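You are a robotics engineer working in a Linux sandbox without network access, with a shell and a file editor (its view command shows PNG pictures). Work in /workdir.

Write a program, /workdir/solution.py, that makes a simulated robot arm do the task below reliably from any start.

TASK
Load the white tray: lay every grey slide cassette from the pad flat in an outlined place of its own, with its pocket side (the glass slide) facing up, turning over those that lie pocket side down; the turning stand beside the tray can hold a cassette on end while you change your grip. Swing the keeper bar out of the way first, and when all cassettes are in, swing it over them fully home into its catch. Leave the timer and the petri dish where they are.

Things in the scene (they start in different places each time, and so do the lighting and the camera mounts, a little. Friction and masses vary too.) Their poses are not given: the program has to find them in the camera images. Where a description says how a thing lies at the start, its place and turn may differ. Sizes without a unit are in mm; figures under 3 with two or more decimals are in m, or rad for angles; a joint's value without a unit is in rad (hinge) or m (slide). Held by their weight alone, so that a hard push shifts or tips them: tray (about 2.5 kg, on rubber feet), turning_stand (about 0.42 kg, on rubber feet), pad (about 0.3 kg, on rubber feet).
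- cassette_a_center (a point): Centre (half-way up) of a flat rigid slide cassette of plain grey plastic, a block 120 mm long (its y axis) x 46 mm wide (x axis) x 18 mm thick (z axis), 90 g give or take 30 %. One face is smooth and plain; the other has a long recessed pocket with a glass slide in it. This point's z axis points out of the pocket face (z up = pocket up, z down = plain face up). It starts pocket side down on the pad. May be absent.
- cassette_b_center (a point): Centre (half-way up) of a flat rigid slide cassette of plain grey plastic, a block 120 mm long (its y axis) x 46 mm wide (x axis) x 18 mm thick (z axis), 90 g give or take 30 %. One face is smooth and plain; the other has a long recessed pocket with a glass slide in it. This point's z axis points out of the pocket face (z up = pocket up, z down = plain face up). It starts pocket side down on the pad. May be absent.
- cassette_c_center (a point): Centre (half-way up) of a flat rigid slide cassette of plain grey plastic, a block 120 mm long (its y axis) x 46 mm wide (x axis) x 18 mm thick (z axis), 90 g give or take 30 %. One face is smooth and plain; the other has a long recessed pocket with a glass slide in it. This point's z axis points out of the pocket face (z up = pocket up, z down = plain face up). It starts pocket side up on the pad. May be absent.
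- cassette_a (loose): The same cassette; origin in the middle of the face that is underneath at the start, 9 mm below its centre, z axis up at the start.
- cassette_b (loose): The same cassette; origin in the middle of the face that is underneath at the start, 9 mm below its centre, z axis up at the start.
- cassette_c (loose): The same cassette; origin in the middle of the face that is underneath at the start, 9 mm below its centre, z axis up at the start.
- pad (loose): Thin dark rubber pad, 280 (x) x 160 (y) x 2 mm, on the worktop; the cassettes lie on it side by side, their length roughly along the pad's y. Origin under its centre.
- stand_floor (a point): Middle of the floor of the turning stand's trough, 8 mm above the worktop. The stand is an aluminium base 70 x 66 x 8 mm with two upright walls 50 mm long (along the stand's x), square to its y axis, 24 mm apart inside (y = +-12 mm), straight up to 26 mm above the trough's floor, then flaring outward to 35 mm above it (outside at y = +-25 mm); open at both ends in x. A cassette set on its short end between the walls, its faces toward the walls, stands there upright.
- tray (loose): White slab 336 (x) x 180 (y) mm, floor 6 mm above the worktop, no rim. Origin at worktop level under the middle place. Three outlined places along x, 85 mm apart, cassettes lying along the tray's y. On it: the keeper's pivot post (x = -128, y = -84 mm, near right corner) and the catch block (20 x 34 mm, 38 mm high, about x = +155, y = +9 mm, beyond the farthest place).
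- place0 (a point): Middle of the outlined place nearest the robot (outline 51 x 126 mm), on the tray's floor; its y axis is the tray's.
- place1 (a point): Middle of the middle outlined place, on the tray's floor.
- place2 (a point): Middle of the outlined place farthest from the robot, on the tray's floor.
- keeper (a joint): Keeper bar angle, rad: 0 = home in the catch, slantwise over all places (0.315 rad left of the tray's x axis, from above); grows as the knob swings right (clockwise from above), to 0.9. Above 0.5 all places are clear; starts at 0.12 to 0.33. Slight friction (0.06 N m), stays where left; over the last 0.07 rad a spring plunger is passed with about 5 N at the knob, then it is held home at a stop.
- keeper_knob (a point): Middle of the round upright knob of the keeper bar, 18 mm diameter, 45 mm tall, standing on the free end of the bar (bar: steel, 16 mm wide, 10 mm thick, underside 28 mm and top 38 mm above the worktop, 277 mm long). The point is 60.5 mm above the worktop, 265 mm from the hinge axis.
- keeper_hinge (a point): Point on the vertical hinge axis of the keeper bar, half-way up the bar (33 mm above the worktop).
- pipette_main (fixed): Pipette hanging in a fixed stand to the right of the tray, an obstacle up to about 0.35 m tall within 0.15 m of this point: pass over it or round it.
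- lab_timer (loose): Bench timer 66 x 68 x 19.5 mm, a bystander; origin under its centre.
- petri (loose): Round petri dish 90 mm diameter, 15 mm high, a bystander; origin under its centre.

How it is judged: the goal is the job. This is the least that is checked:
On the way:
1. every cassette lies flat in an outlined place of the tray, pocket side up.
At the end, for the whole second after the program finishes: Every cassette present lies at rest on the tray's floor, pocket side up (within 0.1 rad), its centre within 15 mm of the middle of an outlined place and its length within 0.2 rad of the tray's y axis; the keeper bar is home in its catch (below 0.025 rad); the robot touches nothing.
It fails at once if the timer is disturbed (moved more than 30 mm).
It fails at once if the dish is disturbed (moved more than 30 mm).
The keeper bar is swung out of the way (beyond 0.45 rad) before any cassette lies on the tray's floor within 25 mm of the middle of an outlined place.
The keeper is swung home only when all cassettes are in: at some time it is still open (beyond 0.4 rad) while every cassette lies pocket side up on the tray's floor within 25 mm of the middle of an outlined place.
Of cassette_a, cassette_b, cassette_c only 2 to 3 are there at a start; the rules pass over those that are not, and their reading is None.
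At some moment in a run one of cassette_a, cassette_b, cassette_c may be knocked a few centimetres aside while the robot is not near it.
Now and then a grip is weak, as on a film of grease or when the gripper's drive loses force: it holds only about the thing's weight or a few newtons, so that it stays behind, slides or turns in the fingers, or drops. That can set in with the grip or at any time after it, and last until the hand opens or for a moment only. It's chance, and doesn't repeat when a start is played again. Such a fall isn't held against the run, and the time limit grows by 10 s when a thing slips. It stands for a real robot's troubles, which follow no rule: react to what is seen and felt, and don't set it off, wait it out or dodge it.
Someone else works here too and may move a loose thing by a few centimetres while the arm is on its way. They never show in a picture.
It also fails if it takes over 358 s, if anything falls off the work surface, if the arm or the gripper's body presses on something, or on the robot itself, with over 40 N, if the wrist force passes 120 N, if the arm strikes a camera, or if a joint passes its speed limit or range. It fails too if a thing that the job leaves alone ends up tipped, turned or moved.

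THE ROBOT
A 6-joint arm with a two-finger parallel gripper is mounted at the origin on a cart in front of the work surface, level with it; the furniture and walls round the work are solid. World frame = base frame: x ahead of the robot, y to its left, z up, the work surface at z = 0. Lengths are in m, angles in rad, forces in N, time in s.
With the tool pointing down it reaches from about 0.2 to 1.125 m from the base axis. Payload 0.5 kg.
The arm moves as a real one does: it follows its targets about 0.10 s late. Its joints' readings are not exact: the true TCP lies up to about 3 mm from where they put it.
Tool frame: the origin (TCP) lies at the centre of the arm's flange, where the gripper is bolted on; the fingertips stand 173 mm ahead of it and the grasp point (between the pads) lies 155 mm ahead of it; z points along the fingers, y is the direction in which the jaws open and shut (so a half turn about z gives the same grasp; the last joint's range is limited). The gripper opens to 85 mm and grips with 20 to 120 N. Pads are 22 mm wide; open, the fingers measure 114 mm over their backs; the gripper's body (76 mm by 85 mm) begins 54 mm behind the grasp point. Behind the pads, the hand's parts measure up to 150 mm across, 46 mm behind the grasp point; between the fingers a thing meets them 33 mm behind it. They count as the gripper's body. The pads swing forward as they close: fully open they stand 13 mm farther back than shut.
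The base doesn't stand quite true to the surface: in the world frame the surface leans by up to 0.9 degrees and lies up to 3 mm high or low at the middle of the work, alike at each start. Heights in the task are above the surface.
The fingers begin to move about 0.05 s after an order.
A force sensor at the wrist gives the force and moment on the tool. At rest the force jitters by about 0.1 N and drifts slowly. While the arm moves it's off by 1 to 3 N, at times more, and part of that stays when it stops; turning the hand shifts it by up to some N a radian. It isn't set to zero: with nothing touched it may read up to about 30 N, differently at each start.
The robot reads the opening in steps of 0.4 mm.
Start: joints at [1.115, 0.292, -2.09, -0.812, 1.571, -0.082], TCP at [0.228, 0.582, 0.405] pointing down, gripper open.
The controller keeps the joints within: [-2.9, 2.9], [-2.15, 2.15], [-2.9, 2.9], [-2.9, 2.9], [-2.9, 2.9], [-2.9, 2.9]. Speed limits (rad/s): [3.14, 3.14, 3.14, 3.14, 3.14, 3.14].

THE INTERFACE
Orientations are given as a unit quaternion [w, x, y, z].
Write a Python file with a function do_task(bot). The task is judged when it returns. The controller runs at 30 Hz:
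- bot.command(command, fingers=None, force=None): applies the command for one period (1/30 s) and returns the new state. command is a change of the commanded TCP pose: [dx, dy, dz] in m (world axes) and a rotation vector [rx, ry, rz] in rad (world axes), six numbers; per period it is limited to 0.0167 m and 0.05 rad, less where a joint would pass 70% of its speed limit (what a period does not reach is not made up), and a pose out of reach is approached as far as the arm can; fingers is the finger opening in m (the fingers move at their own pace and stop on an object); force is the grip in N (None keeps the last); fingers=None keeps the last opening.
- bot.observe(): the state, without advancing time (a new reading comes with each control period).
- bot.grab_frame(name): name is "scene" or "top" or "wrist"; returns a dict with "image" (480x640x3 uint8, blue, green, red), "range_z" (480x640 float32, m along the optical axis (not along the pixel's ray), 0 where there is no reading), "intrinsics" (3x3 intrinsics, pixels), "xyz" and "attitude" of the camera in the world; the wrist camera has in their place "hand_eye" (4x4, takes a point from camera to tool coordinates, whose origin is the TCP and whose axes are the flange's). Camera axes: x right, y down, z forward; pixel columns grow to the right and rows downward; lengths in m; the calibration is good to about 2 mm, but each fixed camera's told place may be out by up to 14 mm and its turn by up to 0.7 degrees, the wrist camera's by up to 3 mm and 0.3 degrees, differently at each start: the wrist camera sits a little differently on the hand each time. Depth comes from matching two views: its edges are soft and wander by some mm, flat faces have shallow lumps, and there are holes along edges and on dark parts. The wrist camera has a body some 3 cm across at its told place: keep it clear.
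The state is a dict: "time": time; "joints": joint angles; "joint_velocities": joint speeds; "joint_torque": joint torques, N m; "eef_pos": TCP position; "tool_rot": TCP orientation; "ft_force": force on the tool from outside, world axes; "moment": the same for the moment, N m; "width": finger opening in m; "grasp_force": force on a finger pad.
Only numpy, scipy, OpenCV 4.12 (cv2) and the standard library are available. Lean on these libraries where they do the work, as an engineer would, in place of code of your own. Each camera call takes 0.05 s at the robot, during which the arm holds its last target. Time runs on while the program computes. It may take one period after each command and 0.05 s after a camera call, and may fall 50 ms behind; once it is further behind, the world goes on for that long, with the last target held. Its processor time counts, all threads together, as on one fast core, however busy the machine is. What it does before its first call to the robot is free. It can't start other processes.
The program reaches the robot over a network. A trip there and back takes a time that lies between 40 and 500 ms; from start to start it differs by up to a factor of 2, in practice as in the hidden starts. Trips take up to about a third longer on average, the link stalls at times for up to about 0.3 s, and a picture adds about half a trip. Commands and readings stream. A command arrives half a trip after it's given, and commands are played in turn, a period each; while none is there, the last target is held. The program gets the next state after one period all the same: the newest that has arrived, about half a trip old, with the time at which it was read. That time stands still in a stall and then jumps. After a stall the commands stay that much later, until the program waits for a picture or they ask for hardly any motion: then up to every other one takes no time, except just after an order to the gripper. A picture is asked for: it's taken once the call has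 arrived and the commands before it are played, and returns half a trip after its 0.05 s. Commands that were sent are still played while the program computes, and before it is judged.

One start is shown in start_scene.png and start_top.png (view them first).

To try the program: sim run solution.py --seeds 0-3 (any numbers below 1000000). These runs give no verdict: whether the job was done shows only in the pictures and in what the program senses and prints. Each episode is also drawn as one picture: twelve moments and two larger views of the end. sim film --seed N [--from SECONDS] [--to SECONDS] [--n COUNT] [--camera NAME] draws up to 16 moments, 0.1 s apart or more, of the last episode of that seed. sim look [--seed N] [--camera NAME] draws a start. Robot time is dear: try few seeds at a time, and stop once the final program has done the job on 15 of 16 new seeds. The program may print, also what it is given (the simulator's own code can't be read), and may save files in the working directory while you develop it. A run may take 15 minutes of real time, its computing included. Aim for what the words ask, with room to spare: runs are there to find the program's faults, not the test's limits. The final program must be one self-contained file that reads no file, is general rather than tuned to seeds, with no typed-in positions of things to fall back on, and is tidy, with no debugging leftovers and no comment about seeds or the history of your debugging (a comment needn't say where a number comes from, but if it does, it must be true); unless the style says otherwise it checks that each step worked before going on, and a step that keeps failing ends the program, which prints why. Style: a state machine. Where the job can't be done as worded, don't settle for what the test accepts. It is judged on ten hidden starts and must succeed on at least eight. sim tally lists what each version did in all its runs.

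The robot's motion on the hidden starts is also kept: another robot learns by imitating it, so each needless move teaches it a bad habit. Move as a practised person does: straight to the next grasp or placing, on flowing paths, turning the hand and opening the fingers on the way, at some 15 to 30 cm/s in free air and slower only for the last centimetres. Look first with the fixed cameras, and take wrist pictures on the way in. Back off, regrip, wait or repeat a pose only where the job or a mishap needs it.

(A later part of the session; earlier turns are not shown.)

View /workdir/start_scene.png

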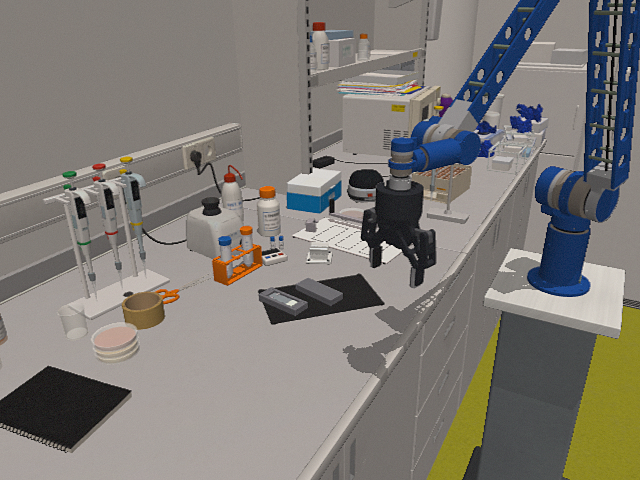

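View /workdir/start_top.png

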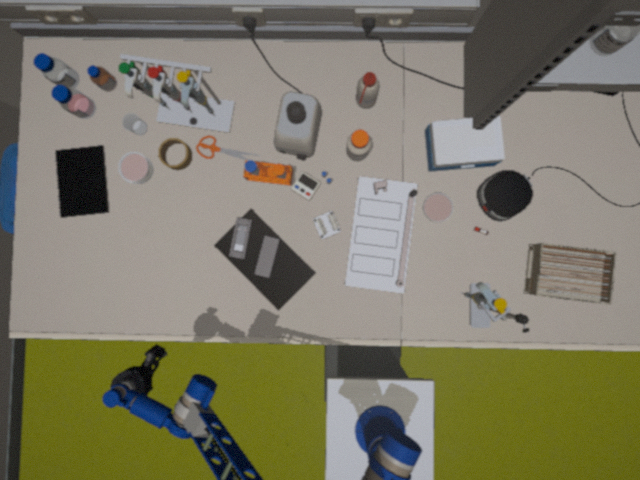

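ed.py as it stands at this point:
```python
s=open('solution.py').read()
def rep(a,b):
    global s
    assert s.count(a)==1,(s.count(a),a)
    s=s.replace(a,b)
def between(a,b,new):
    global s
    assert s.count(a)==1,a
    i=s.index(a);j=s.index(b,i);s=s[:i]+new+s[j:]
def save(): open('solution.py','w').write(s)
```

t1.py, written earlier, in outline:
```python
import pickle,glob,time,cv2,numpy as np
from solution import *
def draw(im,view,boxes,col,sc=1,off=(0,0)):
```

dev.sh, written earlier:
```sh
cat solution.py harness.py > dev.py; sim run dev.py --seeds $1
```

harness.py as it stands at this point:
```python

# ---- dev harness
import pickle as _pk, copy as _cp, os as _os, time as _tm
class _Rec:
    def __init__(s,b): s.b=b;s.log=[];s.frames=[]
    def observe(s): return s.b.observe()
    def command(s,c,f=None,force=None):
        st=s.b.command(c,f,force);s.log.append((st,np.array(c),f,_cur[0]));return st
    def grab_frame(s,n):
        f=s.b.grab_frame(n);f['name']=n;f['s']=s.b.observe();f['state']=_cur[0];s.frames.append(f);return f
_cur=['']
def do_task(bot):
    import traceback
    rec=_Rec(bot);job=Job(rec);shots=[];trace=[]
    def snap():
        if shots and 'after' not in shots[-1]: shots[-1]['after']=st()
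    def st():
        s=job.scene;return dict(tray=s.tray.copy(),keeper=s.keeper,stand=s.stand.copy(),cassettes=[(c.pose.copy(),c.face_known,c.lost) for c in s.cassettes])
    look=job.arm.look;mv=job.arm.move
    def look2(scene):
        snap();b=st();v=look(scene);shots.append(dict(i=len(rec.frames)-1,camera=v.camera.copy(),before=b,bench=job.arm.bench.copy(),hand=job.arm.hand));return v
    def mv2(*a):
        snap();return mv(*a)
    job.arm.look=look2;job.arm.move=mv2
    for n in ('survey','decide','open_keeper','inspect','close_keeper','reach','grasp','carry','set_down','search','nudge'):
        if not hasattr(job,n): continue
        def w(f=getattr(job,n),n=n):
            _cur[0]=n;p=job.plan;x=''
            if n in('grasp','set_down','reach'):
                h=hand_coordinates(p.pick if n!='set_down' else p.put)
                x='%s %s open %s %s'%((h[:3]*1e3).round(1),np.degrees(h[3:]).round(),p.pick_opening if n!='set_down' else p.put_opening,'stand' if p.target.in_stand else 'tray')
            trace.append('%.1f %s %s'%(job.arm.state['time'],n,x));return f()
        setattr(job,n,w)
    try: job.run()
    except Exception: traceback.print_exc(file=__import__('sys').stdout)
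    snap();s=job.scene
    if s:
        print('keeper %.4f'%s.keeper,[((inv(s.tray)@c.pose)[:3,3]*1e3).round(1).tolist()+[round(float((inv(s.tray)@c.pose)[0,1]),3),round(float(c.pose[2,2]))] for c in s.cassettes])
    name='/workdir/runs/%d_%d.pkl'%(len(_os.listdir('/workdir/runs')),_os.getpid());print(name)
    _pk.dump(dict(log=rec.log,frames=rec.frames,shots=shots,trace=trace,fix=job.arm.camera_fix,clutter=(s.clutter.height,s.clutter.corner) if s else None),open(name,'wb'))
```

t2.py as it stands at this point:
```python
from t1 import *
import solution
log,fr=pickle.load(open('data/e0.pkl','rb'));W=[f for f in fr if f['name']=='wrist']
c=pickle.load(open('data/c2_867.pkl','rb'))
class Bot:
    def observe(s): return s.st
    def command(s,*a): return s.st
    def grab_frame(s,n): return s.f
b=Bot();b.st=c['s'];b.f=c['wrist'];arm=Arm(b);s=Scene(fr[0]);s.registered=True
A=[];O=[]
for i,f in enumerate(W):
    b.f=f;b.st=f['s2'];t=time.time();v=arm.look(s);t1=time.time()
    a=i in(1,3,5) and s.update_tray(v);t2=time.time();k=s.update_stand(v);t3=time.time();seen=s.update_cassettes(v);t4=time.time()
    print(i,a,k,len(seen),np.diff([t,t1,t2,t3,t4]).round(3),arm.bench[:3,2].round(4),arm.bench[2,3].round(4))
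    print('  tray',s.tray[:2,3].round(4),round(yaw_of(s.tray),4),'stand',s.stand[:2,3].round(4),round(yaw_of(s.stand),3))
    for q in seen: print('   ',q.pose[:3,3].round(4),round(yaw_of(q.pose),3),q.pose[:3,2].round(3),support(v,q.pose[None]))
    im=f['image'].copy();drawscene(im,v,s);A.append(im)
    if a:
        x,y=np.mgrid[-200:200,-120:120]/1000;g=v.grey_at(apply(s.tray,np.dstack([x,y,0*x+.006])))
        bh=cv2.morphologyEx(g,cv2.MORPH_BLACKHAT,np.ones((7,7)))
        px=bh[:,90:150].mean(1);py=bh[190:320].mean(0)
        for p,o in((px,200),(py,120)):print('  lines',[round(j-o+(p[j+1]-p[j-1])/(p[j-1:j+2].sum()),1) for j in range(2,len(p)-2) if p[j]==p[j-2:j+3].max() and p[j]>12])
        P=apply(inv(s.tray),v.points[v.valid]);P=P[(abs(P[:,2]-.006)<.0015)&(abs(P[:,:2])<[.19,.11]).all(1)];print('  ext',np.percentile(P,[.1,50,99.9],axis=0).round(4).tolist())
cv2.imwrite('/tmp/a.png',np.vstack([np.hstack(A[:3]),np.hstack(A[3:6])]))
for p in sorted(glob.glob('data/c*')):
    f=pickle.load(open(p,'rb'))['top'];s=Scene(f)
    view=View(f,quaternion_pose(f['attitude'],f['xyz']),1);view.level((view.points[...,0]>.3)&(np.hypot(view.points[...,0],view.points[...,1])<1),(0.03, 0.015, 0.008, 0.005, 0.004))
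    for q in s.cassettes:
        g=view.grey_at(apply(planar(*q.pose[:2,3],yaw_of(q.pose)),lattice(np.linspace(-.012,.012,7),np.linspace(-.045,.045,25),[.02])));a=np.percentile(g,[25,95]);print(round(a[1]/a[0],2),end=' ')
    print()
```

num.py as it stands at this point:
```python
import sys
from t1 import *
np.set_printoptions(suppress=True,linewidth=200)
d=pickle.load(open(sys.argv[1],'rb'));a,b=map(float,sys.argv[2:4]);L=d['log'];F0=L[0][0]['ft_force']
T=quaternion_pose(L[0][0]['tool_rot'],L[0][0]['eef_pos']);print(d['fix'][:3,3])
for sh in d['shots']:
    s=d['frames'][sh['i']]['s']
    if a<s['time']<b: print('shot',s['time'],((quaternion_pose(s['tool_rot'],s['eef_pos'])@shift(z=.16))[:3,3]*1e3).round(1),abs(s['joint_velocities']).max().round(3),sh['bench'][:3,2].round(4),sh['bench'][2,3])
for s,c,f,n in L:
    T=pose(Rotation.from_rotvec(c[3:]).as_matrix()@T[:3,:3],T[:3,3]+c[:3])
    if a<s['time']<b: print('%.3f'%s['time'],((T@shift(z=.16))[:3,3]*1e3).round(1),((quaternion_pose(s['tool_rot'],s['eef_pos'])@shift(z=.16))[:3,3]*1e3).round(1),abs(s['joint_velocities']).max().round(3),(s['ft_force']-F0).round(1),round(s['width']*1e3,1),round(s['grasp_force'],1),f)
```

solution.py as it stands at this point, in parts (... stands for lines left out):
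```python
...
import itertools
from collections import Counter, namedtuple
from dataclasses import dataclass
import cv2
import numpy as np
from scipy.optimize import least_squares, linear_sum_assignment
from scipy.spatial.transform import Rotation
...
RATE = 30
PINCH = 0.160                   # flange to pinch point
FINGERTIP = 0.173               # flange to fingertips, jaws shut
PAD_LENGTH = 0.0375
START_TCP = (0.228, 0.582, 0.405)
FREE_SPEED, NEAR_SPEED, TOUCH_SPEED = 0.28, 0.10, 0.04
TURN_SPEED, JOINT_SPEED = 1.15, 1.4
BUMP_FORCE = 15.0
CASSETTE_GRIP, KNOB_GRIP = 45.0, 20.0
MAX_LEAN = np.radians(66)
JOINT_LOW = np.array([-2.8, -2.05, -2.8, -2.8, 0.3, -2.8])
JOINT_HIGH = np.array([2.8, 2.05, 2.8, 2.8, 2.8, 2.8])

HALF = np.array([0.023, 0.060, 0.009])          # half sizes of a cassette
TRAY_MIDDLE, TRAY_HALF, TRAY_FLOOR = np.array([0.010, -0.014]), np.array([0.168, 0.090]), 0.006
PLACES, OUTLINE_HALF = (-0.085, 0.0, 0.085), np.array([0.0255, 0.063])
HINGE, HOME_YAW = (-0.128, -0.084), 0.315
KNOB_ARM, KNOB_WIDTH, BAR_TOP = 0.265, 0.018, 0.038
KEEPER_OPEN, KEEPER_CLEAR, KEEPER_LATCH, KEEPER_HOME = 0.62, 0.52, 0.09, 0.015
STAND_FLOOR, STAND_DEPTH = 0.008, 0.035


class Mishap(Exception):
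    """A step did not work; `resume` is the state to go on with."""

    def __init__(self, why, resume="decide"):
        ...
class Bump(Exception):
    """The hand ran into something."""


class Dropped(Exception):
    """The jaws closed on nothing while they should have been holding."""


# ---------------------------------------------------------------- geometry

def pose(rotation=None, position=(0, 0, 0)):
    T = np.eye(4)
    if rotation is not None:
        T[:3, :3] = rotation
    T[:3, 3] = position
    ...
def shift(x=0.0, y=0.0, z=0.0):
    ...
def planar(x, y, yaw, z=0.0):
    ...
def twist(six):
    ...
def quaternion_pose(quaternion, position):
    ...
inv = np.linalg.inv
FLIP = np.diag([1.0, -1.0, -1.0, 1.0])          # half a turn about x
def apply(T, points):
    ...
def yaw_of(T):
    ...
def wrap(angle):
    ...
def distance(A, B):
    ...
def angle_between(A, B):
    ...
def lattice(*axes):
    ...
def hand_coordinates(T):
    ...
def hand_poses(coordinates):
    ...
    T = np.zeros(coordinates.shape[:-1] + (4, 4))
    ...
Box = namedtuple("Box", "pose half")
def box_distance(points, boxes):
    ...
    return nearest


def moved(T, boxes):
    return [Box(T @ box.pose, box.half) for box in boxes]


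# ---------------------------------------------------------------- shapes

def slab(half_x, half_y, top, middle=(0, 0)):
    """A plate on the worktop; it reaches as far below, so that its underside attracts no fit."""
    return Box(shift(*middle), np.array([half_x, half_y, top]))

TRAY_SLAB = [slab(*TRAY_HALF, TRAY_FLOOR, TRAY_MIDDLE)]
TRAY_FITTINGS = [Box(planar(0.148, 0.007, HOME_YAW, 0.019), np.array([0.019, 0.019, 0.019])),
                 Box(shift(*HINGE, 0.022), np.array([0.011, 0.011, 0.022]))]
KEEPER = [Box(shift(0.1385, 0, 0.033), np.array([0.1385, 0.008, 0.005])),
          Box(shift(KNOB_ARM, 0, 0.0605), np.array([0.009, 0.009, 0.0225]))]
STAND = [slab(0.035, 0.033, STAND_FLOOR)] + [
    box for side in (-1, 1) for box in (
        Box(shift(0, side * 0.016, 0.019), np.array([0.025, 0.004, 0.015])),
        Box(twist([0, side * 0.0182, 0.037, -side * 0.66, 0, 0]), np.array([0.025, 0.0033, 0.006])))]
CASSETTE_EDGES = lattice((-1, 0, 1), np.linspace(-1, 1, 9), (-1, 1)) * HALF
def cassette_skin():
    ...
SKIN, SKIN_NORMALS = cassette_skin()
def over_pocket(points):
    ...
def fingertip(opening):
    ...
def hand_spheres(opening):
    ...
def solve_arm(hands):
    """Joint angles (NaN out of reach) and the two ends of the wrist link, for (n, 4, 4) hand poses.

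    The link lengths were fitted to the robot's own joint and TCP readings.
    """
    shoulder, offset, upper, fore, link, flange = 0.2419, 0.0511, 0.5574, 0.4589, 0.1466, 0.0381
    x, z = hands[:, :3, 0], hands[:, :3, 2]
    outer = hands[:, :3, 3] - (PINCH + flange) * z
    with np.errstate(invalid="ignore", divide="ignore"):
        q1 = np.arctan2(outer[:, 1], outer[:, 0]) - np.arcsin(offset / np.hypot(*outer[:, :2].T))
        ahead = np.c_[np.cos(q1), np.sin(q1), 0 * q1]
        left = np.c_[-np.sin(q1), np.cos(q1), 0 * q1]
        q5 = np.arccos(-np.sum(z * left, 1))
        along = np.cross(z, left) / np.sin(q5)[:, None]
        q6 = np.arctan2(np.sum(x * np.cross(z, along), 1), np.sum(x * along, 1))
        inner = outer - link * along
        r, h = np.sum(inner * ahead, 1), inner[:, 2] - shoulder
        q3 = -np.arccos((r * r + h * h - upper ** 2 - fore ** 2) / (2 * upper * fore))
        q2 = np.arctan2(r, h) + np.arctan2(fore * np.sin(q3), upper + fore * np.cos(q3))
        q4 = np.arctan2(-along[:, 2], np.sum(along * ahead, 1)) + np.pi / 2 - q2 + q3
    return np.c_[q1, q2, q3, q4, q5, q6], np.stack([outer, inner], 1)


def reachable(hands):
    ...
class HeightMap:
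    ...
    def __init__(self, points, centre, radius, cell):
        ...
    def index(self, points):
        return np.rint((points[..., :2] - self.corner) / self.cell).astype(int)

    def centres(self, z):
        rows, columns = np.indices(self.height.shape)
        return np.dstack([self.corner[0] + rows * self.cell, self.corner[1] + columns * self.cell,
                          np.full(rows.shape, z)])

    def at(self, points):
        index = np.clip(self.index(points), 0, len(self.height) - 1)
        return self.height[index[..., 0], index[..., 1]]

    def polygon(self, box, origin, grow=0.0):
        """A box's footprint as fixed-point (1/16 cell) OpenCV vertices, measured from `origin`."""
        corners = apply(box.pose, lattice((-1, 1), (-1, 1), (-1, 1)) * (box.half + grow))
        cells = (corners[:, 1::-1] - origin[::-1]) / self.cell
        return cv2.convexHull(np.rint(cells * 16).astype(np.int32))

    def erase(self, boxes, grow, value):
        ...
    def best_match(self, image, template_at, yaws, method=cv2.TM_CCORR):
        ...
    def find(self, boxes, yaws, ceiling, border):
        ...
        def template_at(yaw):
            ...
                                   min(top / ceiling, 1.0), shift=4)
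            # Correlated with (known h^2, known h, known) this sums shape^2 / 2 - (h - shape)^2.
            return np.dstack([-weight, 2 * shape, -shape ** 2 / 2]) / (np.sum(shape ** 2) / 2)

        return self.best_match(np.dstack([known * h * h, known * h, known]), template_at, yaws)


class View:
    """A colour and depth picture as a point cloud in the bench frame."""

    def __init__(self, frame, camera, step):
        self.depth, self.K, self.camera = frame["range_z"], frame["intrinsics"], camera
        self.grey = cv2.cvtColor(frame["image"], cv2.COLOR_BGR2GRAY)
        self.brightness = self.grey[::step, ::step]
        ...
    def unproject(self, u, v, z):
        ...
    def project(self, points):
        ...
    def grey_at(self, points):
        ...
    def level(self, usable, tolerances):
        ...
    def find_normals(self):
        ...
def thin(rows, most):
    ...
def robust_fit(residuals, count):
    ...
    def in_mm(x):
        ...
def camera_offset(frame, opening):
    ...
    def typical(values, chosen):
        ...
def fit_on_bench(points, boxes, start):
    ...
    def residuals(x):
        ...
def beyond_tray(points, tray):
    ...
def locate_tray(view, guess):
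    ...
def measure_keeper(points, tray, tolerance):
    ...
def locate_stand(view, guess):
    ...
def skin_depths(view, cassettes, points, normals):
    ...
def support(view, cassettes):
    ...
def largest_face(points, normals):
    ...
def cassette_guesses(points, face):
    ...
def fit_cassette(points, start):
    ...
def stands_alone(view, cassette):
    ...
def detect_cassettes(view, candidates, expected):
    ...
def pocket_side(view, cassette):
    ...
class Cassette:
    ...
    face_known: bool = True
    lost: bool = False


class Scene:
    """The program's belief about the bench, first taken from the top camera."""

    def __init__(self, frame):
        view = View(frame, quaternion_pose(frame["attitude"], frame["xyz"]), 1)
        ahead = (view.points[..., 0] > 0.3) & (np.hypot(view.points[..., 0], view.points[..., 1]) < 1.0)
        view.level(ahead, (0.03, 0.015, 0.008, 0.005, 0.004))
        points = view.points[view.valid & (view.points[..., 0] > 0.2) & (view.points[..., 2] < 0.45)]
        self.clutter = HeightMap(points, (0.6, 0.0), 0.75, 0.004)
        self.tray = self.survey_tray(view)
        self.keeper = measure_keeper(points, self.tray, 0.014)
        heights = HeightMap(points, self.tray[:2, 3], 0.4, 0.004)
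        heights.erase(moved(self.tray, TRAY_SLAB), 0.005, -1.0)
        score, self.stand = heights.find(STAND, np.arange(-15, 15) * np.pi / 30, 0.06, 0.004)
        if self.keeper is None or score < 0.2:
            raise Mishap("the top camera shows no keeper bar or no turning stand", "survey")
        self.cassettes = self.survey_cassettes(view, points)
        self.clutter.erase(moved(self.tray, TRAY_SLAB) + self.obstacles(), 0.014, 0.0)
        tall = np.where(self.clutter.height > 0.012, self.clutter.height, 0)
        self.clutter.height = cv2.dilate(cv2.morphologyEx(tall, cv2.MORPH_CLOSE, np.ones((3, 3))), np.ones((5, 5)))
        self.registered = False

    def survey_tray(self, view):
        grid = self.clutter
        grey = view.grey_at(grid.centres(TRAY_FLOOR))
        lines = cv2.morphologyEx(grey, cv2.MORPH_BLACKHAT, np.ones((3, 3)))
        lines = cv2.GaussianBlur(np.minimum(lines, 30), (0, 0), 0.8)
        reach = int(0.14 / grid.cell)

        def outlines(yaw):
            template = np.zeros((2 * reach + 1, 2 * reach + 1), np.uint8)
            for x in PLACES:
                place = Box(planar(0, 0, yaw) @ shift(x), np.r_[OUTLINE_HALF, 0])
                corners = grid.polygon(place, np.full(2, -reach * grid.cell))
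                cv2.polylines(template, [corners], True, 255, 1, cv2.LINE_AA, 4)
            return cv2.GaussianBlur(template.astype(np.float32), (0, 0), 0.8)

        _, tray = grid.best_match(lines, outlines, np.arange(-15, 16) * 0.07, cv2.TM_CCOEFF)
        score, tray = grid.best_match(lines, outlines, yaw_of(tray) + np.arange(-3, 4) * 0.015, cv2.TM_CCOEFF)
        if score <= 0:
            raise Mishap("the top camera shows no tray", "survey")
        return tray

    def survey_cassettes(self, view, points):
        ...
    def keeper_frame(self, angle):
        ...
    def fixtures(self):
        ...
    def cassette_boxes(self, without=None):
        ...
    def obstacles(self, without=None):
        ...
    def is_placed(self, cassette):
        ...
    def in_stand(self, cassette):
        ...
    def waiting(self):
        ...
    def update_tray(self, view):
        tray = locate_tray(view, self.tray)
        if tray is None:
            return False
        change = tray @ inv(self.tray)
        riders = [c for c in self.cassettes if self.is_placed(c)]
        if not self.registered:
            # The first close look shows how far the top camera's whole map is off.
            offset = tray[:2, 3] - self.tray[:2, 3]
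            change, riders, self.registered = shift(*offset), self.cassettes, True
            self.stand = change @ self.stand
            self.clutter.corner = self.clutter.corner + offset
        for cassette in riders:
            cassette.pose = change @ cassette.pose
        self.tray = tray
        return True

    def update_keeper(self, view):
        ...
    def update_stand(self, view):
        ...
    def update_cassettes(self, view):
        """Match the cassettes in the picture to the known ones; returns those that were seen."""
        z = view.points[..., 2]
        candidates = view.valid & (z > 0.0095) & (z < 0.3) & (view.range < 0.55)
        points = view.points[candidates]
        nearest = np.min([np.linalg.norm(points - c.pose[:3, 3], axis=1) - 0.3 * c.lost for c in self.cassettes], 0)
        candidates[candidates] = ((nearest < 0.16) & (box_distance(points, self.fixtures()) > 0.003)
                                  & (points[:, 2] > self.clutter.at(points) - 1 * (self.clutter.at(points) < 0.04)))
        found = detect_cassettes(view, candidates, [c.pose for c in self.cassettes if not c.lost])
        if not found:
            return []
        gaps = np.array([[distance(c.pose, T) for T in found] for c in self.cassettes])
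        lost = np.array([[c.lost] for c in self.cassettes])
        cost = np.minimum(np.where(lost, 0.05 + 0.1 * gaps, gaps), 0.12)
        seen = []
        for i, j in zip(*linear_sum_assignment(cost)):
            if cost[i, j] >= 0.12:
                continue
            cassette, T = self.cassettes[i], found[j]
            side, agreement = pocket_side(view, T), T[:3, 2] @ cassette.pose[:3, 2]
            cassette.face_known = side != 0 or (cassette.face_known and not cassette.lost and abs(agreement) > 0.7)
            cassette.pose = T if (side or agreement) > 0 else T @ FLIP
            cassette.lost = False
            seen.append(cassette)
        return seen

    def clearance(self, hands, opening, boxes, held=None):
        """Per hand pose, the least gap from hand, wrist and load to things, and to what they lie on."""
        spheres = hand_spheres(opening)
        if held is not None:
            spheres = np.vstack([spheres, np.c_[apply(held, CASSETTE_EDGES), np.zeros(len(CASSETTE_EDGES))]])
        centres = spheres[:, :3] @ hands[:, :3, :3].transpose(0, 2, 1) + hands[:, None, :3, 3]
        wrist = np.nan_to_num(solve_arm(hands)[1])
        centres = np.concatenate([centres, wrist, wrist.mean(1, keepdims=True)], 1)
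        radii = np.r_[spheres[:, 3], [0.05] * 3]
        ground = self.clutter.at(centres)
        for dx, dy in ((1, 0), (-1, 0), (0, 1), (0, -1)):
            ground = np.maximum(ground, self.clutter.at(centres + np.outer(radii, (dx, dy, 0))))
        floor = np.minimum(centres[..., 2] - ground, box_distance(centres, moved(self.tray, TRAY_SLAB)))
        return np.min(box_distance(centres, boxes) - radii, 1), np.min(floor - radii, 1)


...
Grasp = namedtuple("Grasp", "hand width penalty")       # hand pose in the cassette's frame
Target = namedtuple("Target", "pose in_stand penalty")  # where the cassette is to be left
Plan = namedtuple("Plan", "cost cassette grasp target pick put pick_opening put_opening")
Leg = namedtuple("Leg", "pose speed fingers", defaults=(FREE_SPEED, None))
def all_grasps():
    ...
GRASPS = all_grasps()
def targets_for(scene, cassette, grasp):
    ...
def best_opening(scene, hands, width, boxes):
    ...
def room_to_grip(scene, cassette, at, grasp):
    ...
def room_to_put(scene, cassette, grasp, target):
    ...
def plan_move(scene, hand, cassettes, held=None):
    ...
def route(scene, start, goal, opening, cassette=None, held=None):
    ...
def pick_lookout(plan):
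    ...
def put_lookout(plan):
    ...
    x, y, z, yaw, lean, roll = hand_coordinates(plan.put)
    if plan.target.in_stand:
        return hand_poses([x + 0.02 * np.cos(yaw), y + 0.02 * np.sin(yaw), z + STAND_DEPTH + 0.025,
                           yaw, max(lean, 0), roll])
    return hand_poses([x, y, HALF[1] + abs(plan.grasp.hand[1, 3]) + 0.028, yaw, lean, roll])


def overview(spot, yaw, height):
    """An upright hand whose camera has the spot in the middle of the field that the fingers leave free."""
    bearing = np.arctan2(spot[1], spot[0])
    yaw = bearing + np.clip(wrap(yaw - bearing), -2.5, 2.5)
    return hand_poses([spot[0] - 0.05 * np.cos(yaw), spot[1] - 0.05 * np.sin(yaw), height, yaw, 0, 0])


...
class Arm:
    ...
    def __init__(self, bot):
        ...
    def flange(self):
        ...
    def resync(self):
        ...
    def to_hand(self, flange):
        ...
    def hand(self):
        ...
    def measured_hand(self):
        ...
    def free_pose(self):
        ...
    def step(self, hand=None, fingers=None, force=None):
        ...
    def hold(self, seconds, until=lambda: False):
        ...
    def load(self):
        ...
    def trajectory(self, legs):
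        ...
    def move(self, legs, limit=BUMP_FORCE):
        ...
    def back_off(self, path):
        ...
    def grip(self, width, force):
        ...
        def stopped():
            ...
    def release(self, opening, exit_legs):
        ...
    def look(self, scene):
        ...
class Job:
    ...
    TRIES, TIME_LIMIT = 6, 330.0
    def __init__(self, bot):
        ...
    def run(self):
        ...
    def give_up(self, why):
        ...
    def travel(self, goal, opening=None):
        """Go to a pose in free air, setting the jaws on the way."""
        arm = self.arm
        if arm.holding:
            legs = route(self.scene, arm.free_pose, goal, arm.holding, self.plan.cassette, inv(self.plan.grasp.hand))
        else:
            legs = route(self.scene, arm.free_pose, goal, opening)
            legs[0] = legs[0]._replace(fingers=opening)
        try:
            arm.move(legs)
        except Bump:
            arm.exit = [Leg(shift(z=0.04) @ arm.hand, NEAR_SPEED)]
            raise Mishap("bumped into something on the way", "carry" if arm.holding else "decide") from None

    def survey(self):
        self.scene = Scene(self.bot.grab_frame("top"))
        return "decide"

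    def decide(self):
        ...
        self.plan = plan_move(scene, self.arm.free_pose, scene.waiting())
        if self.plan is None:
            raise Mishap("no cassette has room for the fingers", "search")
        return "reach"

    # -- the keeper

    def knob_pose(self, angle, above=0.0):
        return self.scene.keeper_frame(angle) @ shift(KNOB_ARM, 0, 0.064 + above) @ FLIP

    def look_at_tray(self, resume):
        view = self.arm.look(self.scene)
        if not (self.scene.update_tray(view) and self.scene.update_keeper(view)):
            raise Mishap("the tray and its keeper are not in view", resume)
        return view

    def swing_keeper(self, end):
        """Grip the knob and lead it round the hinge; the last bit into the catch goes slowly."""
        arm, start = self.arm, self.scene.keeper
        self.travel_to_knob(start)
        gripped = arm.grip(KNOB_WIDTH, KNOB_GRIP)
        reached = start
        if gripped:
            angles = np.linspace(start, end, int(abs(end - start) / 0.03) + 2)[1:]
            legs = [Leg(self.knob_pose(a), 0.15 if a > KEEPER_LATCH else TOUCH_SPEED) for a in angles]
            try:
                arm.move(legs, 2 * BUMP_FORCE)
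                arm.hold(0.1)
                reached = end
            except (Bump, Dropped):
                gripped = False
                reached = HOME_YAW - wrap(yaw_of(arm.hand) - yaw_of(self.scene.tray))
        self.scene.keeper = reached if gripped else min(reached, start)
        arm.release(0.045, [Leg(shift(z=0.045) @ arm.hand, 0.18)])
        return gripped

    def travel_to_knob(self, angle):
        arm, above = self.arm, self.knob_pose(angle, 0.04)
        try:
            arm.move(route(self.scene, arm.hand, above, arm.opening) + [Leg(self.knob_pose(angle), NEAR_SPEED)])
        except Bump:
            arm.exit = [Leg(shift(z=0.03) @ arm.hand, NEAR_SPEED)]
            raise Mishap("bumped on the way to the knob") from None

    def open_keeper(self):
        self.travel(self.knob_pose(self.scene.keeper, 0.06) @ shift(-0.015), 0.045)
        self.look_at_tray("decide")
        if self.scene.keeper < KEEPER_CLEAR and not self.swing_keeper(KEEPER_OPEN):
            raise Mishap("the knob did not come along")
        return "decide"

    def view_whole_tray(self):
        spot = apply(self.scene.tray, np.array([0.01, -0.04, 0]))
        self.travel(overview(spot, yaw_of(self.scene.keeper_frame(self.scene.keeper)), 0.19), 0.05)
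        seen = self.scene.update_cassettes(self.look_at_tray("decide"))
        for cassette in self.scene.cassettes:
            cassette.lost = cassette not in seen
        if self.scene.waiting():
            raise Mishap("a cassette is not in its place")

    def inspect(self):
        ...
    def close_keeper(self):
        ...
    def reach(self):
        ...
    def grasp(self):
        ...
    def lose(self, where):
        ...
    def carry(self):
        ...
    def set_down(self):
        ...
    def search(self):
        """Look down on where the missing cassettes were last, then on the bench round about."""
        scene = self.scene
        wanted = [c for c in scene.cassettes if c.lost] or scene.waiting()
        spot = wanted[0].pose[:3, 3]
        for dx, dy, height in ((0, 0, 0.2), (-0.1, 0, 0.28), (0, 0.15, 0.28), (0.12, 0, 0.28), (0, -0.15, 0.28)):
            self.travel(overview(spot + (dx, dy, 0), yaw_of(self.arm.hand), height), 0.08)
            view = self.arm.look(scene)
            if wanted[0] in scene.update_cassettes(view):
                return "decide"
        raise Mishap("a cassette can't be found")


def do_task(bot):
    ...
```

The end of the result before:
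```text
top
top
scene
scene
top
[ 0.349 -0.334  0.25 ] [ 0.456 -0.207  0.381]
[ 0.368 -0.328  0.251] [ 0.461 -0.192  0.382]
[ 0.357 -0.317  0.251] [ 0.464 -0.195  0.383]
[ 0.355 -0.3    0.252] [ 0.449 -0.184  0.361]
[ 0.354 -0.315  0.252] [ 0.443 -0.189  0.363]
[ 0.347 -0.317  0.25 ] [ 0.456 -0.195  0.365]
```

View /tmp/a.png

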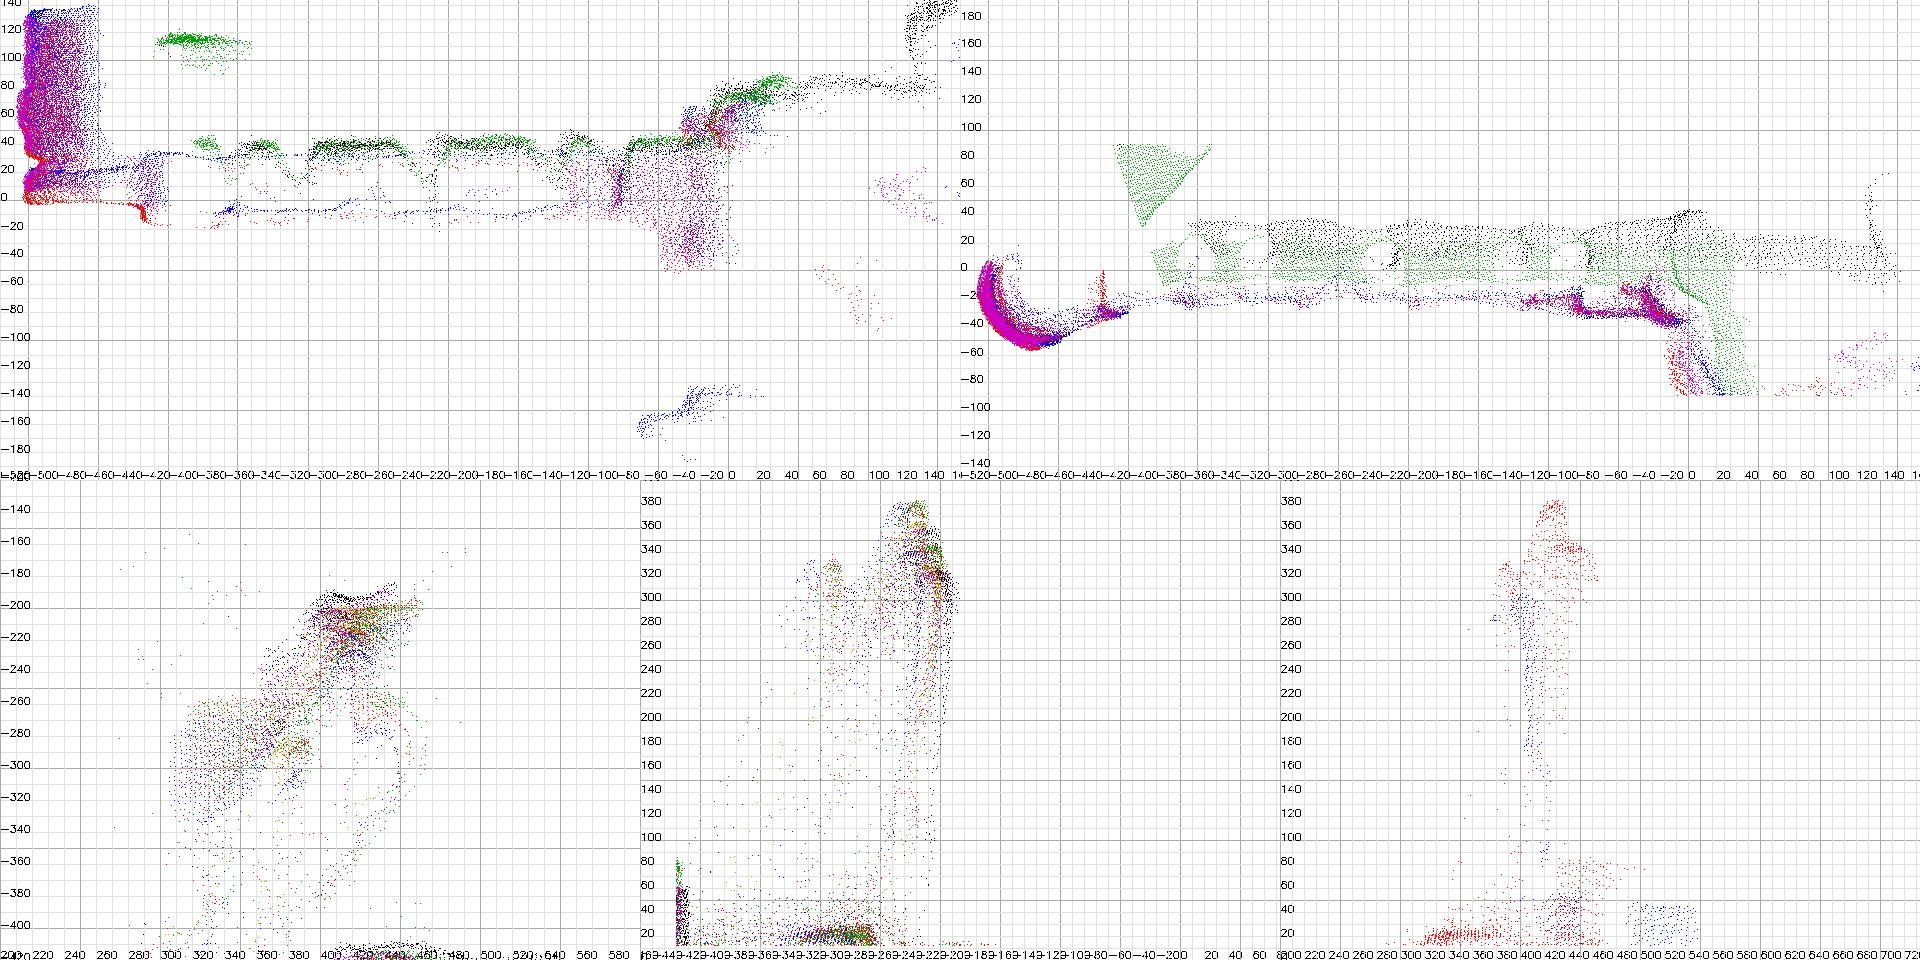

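```bash
cd /workdir; python3 - <<'E'
from ed import *
rep("= 0.62, 0.52,","= 0.58, 0.52,")
rep('''"""Joint angles (NaN out of reach) and the two ends of the wrist link, for (n, 4, 4) hand poses.
''','''"""Joint angles (NaN out of reach) and centres of spheres along wrist and forearm, per hand pose.
''')
rep("    return np.c_[q1, q2, q3, q4, q5, q6], np.stack([outer, inner], 1)","""    to_elbow = -np.sin(q2 - q3)[:, None] * ahead - np.cos(q2 - q3)[:, None] * [0, 0, 1]
    spheres = [outer, (outer + inner) / 2, inner, inner - 0.03 * left, inner - 0.06 * left]
    spheres += [inner - 0.04 * left + length * to_elbow for length in np.arange(0.05, 0.36, 0.04)]
    return np.c_[q1, q2, q3, q4, q5, q6], np.stack(spheres, 1)""")
rep("MAX_LEAN =","ARM_RADIUS = 0.05               # of wrist and forearm, with a margin\nMAX_LEAN =")
between("    def at(self, points):","    def polygon","")
rep("class View:",'''class Clutter:
    """Distance to everything else on the bench, each thing taken as solid from its top down."""

    LEVELS = np.r_[0.012, 0.024, np.arange(0.04, 0.47, 0.02)].astype(np.float32)
    MARGIN = 0.008              # for the top camera's error

    def __init__(self, heights):
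        self.index = heights.index
        height = cv2.medianBlur(cv2.dilate(heights.height, np.ones((2, 2))), 3)
        self.sideways = heights.cell * np.dstack([
            cv2.distanceTransform((height <= level).astype(np.uint8), cv2.DIST_L2, 5) for level in self.LEVELS[:-1]])

    def distance(self, points):
        index = np.clip(self.index(points), 0, len(self.sideways) - 1)
        above = np.maximum(points[..., 2:] - self.LEVELS[1:], 0)
        return np.hypot(self.sideways[index[..., 0], index[..., 1]], above).min(-1) - self.MARGIN


class View:''')
rep("def __init__(self, frame):\n        view = View(frame, quaternion","def __init__(self, frame, hand):\n        view = View(frame, quaternion")
rep("""        self.clutter = HeightMap(points, (0.6, 0.0), 0.75, 0.004)
        self.tray = self.survey_tray(view)
""","""        robot = (points[:, 2] > hand[2, 3] - 0.1) & (np.linalg.norm(points[:, :2] - hand[:2, 3], axis=1) < 0.2)
        points = points[~robot]
        everything = HeightMap(points, (0.6, 0.0), 0.75, 0.004)
        self.tray = self.survey_tray(view, everything)
""")
between("        self.clutter.erase(moved","        self.registered = False","""        everything.erase(moved(self.tray, TRAY_SLAB) + self.obstacles(), 0.016, 0.0)
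        self.clutter = Clutter(everything)
""")
rep("""survey_tray(self, view):
        grid = self.clutter
""","""survey_tray(self, view, grid):
""")
rep("""            offset = tray[:2, 3] - self.tray[:2, 3]
            change, riders, self.registered = shift(*offset), self.cassettes, True
""","""            change, riders, self.registered = shift(*(tray - self.tray)[:2, 3]), self.cassettes, True
""")
rep("            self.clutter.corner = self.clutter.corner + offset\n","")
rep("# The first close look shows how far the top camera's whole map is off.","# The first close look shows roughly how far the top camera's map is off.")
rep("""        candidates[candidates] = ((nearest < 0.16) & (box_distance(points, self.fixtures()) > 0.003)
                                  & (points[:, 2] > self.clutter.at(points) - 1 * (self.clutter.at(points) < 0.04)))
""","""        candidates[candidates] = (nearest < 0.16) & (box_distance(points, self.fixtures()) > 0.003)
""")
between("        wrist = np.nan_to_num(solve_arm","# ------------","""        arm = np.nan_to_num(solve_arm(hands)[1])
        centres, radii = np.concatenate([centres, arm], 1), np.r_[spheres[:, 3], [ARM_RADIUS] * arm.shape[1]]
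        things = box_distance(centres, boxes)
        bulky = radii > 0.01
        things[:, bulky] = np.minimum(things[:, bulky], self.clutter.distance(centres[:, bulky]))
        things[:, ::3] = np.minimum(things[:, ::3], self.clutter.distance(centres[:, ::3]) + 2 * Clutter.MARGIN)
        floor = np.minimum(centres[..., 2], box_distance(centres, moved(self.tray, TRAY_SLAB)))
        return np.min(things - radii, 1), np.min(floor - radii, 1)


""")
rep("""        things[:, ::3] = np.minimum(things[:, ::3], self.clutter.distance(centres[:, ::3]) + 2 * Clutter.MARGIN)
""","""        things[:, ::3] = np.minimum(things[:, ::3], self.clutter.distance(centres[:, ::3]) + Clutter.MARGIN)
""")
between("def overview(","# ------------",'''def overview(scene, spot, yaw, height):
    """An upright hand whose camera has the spot in the middle of the field that the fingers leave free."""
    bearing = np.arctan2(spot[1], spot[0])
    yaw = bearing + np.clip(wrap(yaw - bearing), -2.5, 2.5)
    hands = hand_poses([[spot[0] - 0.05 * np.cos(yaw), spot[1] - 0.05 * np.sin(yaw), z, yaw, 0, 0]
                        for z in height + np.arange(0, 0.17, 0.02)])
    return hands[np.argmax(np.minimum(scene.clearance(hands, 0.08, scene.obstacles())[0], 0.025))]


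def knob_hand(scene, angle, style):
    """The hand on the keeper's knob at this angle, turned and leaning by `style`."""
    return scene.keeper_frame(angle) @ hand_poses([KNOB_ARM, 0, 0.064, *style, 0])


def knob_style(scene, start, end):
    """Hand upright and jaws across the bar if the arm has room for that; else leaning out of the way."""
    styles = np.radians([(0, 0), (0, 12), (35, 15), (0, 22), (35, 25), (55, 25), (55, 35)])
    gaps = []
    for style in styles:
        hands = np.array([shift(z=z) @ knob_hand(scene, angle, style)
                          for angle in np.linspace(start, end, 3) for z in (0, 0.06)])
        gaps.append(min(scene.clearance(hands, KNOB_OPENING, moved(scene.stand, STAND))[0].min(), 0.025))
        if gaps[-1] >= 0.025:
            break
    return styles[np.argmax(gaps)]


''')
rep("KNOB_ARM, KNOB_WIDTH, BAR_TOP = 0.265, 0.018, 0.038","KNOB_ARM, KNOB_WIDTH, KNOB_OPENING, BAR_TOP = 0.265, 0.018, 0.045, 0.038")
rep('Scene(self.bot.grab_frame("top"))','Scene(self.bot.grab_frame("top"), self.arm.hand)')
between("    def knob_pose(","    def look_at_tray","")
between("    def swing_keeper(","    def view_whole_tray",'''    def swing_keeper(self, end):
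        """Grip the knob and lead it round the hinge; the last bit into the catch goes slowly."""
        scene, arm, start = self.scene, self.arm, self.scene.keeper
        style = knob_style(scene, start, end)
        on_knob = knob_hand(scene, start, style)
        try:
            arm.move(route(scene, arm.hand, shift(z=0.04) @ on_knob, KNOB_OPENING) + [Leg(on_knob, NEAR_SPEED)])
        except Bump:
            arm.exit = [Leg(shift(z=0.03) @ arm.hand, NEAR_SPEED)]
            raise Mishap("bumped on the way to the knob") from None
        swung = arm.grip(KNOB_WIDTH, KNOB_GRIP)
        if swung:
            angles = np.linspace(start, end, int(abs(end - start) / 0.03) + 2)[1:]
            try:
                arm.move([Leg(knob_hand(scene, a, style), 0.15 if a > KEEPER_LATCH else TOUCH_SPEED) for a in angles],
                         2 * BUMP_FORCE)
                arm.hold(0.15)
                scene.keeper = end
            except (Bump, Dropped):
                swung = False
        arm.release(KNOB_OPENING, [Leg(shift(z=0.045) @ arm.hand, 0.18)])
        return swung

    def open_keeper(self):
        scene = self.scene
        on_knob = knob_hand(scene, scene.keeper, knob_style(scene, scene.keeper, KEEPER_OPEN))
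        self.travel(shift(z=0.06) @ on_knob @ shift(-0.015), KNOB_OPENING)
        self.look_at_tray("decide")
        if scene.keeper < KEEPER_CLEAR and not self.swing_keeper(KEEPER_OPEN):
            raise Mishap("the knob did not come along")
        return "decide"

''')
rep("""np.array([0.01, -0.04, 0]))
        self.travel(overview(spot, yaw_of(self.scene.keeper_frame(self.scene.keeper)), 0.19), 0.05)""","""np.array([0.0, -0.02, 0]))
        self.travel(overview(self.scene, spot, yaw_of(self.scene.tray), 0.19), KNOB_OPENING)""")
rep("overview(spot + (dx","overview(scene, spot + (dx")
rep("""            legs = route(self.scene, arm.free_pose, goal, opening)""","""            legs = route(self.scene, arm.free_pose, goal, opening)""")
save()
E
cat > harness.py <<'E'

# ---- dev harness
import pickle as _pk, os as _os, builtins as _bi
_cur=['']
def do_task(bot):
    import traceback
    name='/workdir/runs/%d_%d.pkl'%(len(_os.listdir('/workdir/runs')),_os.getpid());out=open(name,'wb',buffering=0)
    def ev(*a): out.write(_pk.dumps(a))
    def pr(*a): ev('trace','%.1f PRINT %s'%(job.arm.state['time'],' '.join(map(str,a))));_bi.print(*a)
    globals()['print']=pr
    class Rec:
        def observe(s): return bot.observe()
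        def command(s,c,f=None,force=None):
            st=bot.command(c,f,force);ev('log',(st,np.array(c),f,_cur[0]));return st
        def grab_frame(s,n):
            f=bot.grab_frame(n);f['name']=n;f['s']=bot.observe();f['state']=_cur[0];ev('frames',f);return f
    job=Job(Rec());pend=[]
    def st():
        s=job.scene;return dict(tray=s.tray.copy(),keeper=s.keeper,stand=s.stand.copy(),cassettes=[(c.pose.copy(),c.face_known,c.lost) for c in s.cassettes])
    def snap():
        if pend: sh=pend.pop();sh['after']=st();ev('shots',sh)
    look=job.arm.look;mv=job.arm.move
    def look2(scene):
        snap();b=st();v=look(scene);pend.append(dict(camera=v.camera.copy(),before=b,bench=job.arm.bench.copy(),hand=job.arm.measured_hand,time=job.arm.state['time']));return v
    def mv2(*a):
        snap();return mv(*a)
    job.arm.look=look2;job.arm.move=mv2
    for n in ('survey','decide','open_keeper','inspect','close_keeper','reach','grasp','carry','set_down','search','nudge'):
        if not hasattr(job,n): continue
        def w(f=getattr(job,n),n=n):
            _cur[0]=n;p=job.plan;x=''
            if n in('grasp','set_down','reach'):
                h=hand_coordinates(p.pick if n!='set_down' else p.put)
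                x='%s %s open %s %s'%((h[:3]*1e3).round(1),np.degrees(h[3:]).round(),p.pick_opening if n!='set_down' else p.put_opening,'stand' if p.target.in_stand else 'tray')
            if n!='decide': ev('trace','%.1f %s %s'%(job.arm.state['time'],n,x))
            return f()
        setattr(job,n,w)
    ev('fix',job.arm.camera_fix)
    try: job.run()
    except Exception: print(traceback.format_exc())
    snap();s=job.scene
    if s: print(name,'keeper %.4f'%s.keeper,[((inv(s.tray)@c.pose)[:3,3]*1e3).round(1).tolist()+[round(float((inv(s.tray)@c.pose)[0,1]),3),round(float(c.pose[2,2]))] for c in s.cassettes])
E
cat >> t1.py <<'E'
def load(p):
    d={k:[] for k in('log','frames','shots','trace','fix')};f=open(p,'rb')
    try:
        while 1:
            k,v=pickle.load(f);d[k].append(v)
            if k=='shots': v['i']=max(i for i,x in enumerate(d['frames']) if x['s']['time']<=v['time'] and x['name']=='wrist')
    except (EOFError,pickle.UnpicklingError): pass
    d['fix']=d['fix'][0];return d
E
sed -i "s/d=pickle.load(open(sys.argv\[1\],'rb'))/d=load(sys.argv[1])/" show.py num.py
cat > t4.py <<'E'
from t1 import *
c=pickle.load(open('data/c2_867.pkl','rb'));H=hand_poses([.228,.582,.245,1.197,0,0]);t=time.time();s=Scene(c['top'],H);print(time.time()-t)
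print([l.pose[:3,3].round(3) for l in route(s,H,shift(z=.06)@knob_hand(s,.2,(0,0)),.045)])
for x,y,a in [(.6,-.035,-.12),(.52,-.04,-.12),(.5,-.07,-.12),(.62,-.07,-.12),(.53,.05,0),(.62,.05,.1)]:
    s.tray=planar(x,y,a);s.keeper=.58
    for st,en in((.2,.58),(.58,0)):
        sty=knob_style(s,st,en);h=np.array([shift(z=z)@knob_hand(s,k,sty) for k in(st,en) for z in(0,.06)]);print(x,y,np.degrees(sty),s.clearance(h,.045,moved(s.stand,STAND))[0].round(3))
    o=overview(s,apply(s.tray,np.array([0,-.02,0])),a,.19);L=route(s,o,shift(z=.04)@knob_hand(s,.58,sty),.045)
    co=np.array([hand_coordinates(T) for T in [o]+[l.pose for l in L]]);p=np.array([np.interp(np.linspace(0,3,16),range(4),k) for k in co.T]).T
    print('   ',co[:,2].round(3),s.clearance(hand_poses(p),.045,moved(s.stand,STAND))[0].min().round(3))
E
OMP_NUM_THREADS=1 python3 t4.py
```

```text
0.7376015186309814
[array([0.35 , 0.414, 0.215]), array([0.595, 0.079, 0.154]), array([ 0.718, -0.088,  0.124])]
0.6 -0.035 [ 0. 12.] [0.022 0.051 0.013 0.041]
0.6 -0.035 [ 0. 12.] [0.013 0.041 0.038 0.069]
    [0.19  0.229 0.229 0.104] 0.037
0.52 -0.04 [55. 35.] [0.064 0.089 0.016 0.052]
0.52 -0.04 [55. 35.] [0.016 0.052 0.088 0.1  ]
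    [0.19  0.204 0.204 0.104] 0.025
0.5 -0.07 [55. 35.] [0.072 0.072 0.007 0.028]
0.5 -0.07 [55. 35.] [0.007 0.028 0.101 0.106]
    [0.33  0.304 0.304 0.104] 0.018
0.62 -0.07 [35. 15.] [-0.011  0.02  -0.005  0.023]
0.62 -0.07 [35. 15.] [-0.005  0.023  0.002  0.032]
    [0.19  0.229 0.229 0.104] 0.009
0.53 0.05 [ 0. 12.] [0.064 0.089 0.033 0.037]
0.53 0.05 [ 0. 12.] [0.033 0.037 0.049 0.078]
    [0.19  0.168 0.126 0.104] 0.024
0.62 0.05 [0. 0.] [0.024 0.05  0.009 0.029]
0.62 0.05 [0. 0.] [0.009 0.029 0.005 0.056]
    [0.19  0.168 0.126 0.104] 0.022
```

```bash
cd /workdir; python3 - <<'E'
from ed import *
rep("""moved(scene.stand, STAND))[0].min(), 0.025))
        if gaps[-1] >= 0.025:""","""moved(scene.stand, STAND))[0].min(), 0.012))
        if gaps[-1] >= 0.012:""")
rep("scene.obstacles())[0], 0.025))]","scene.obstacles())[0], 0.015))]")
save()
E
time sh dev.sh 0-3
```

```text
seed 0: ran (83.44 s, 2.15 s of it while the program computed)
  peaks (forces smoothed over 0.04 s; joint_speed as a share of its limit): {'wrist_N': 25.63, 'joint_speed': 0.38}; upsets: ['cassette_a knocked at 54.7 s']
  printed:
    39.7 s, carry: the cassette slipped out of the jaws
    43.9 s, inspect: a cassette is not in its place
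    59.9 s, close_keeper: a cassette is not in its place
    Done after 82.0 s: 2 cassettes in, keeper home.
    /workdir/runs/1_1410.pkl keeper 0.0042 [[-82.4, -1.2, 15.2, -0.002, 1], [89.8, 0.1, 15.3, -0.008, 1]]
seed 1: ran (36.22 s, 1.43 s of it while the program computed)
  peaks (forces smoothed over 0.04 s; joint_speed as a share of its limit): {'wrist_N': 16.6, 'joint_speed': 0.41}
  printed:
    30.4 s, carry: can't make out the cassette in the jaws and its target
    31.2 s, carry: can't make out the cassette in the jaws and its target
    32.1 s, carry: can't make out the cassette in the jaws and its target
    33.0 s, carry: can't make out the cassette in the jaws and its target
    33.9 s, carry: can't make out the cassette in the jaws and its target
    34.8 s, carry: can't make out the cassette in the jaws and its target
    Stopped: carry keeps failing: can't make out the cassette in the jaws and its target
    /workdir/runs/4_1414.pkl keeper 0.5800 [[-59.6, 443.1, 11.3, -1.0, -1], [-69.6, 200.6, 117.7, -0.004, 0], [-0.0, -6.4, 14.2, -0.004, 1]]
seed 2: ran (82.99 s, 2.04 s of it while the program computed)
  peaks (forces smoothed over 0.04 s; joint_speed as a share of its limit): {'wrist_N': 28.46, 'joint_speed': 0.55}; upsets: ['tray was moved 19 mm at 3.7 s', 'cassette_c knocked at 58.7 s']
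  printed:
    48.9 s, set_down: the cassette bumped on the way down
    51.3 s, set_down: the cassette bumped on the way down
    53.7 s, set_down: the cassette bumped on the way down
    Done after 81.5 s: 3 cassettes in, keeper home.
    /workdir/runs/3_1413.pkl keeper 0.0053 [[83.7, -0.7, 15.1, 0.001, 1], [-81.6, 0.2, 15.1, 0.005, 1], [0.5, -1.2, 15.0, 0.035, 1]]
seed 3: ran (31.87 s, 1.41 s of it while the program computed)
  peaks (forces smoothed over 0.04 s; joint_speed as a share of its limit): {'wrist_N': 12.83, 'joint_speed': 0.39}; upsets: ['tray was moved 25 mm at 3.5 s']
  printed:
    26.4 s, carry: can't make out the cassette in the jaws and its target
    27.2 s, carry: can't make out the cassette in the jaws and its target
    28.0 s, carry: can't make out the cassette in the jaws and its target
    28.8 s, carry: can't make out the cassette in the jaws and its target
    29.6 s, carry: can't make out the cassette in the jaws and its target
    30.5 s, carry: can't make out the cassette in the jaws and its target
    Stopped: carry keeps failing: can't make out the cassette in the jaws and its target
    /workdir/runs/2_1411.pkl keeper 0.5800 [[-66.0, 174.6, 126.2, 0.0, 0], [86.4, -1.0, 14.6, 0.003, 1]]
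seed 0 drawn, picture: /workdir/pics/film_13_0.png
seed 1 drawn, picture: /workdir/pics/film_13_1.png
seed 2 drawn, picture: /workdir/pics/film_13_2.png
seed 3 drawn, picture: /workdir/pics/film_13_3.png
4 run

real	1m17.793s
user	0m0.041s
sys	0m0.006s
```

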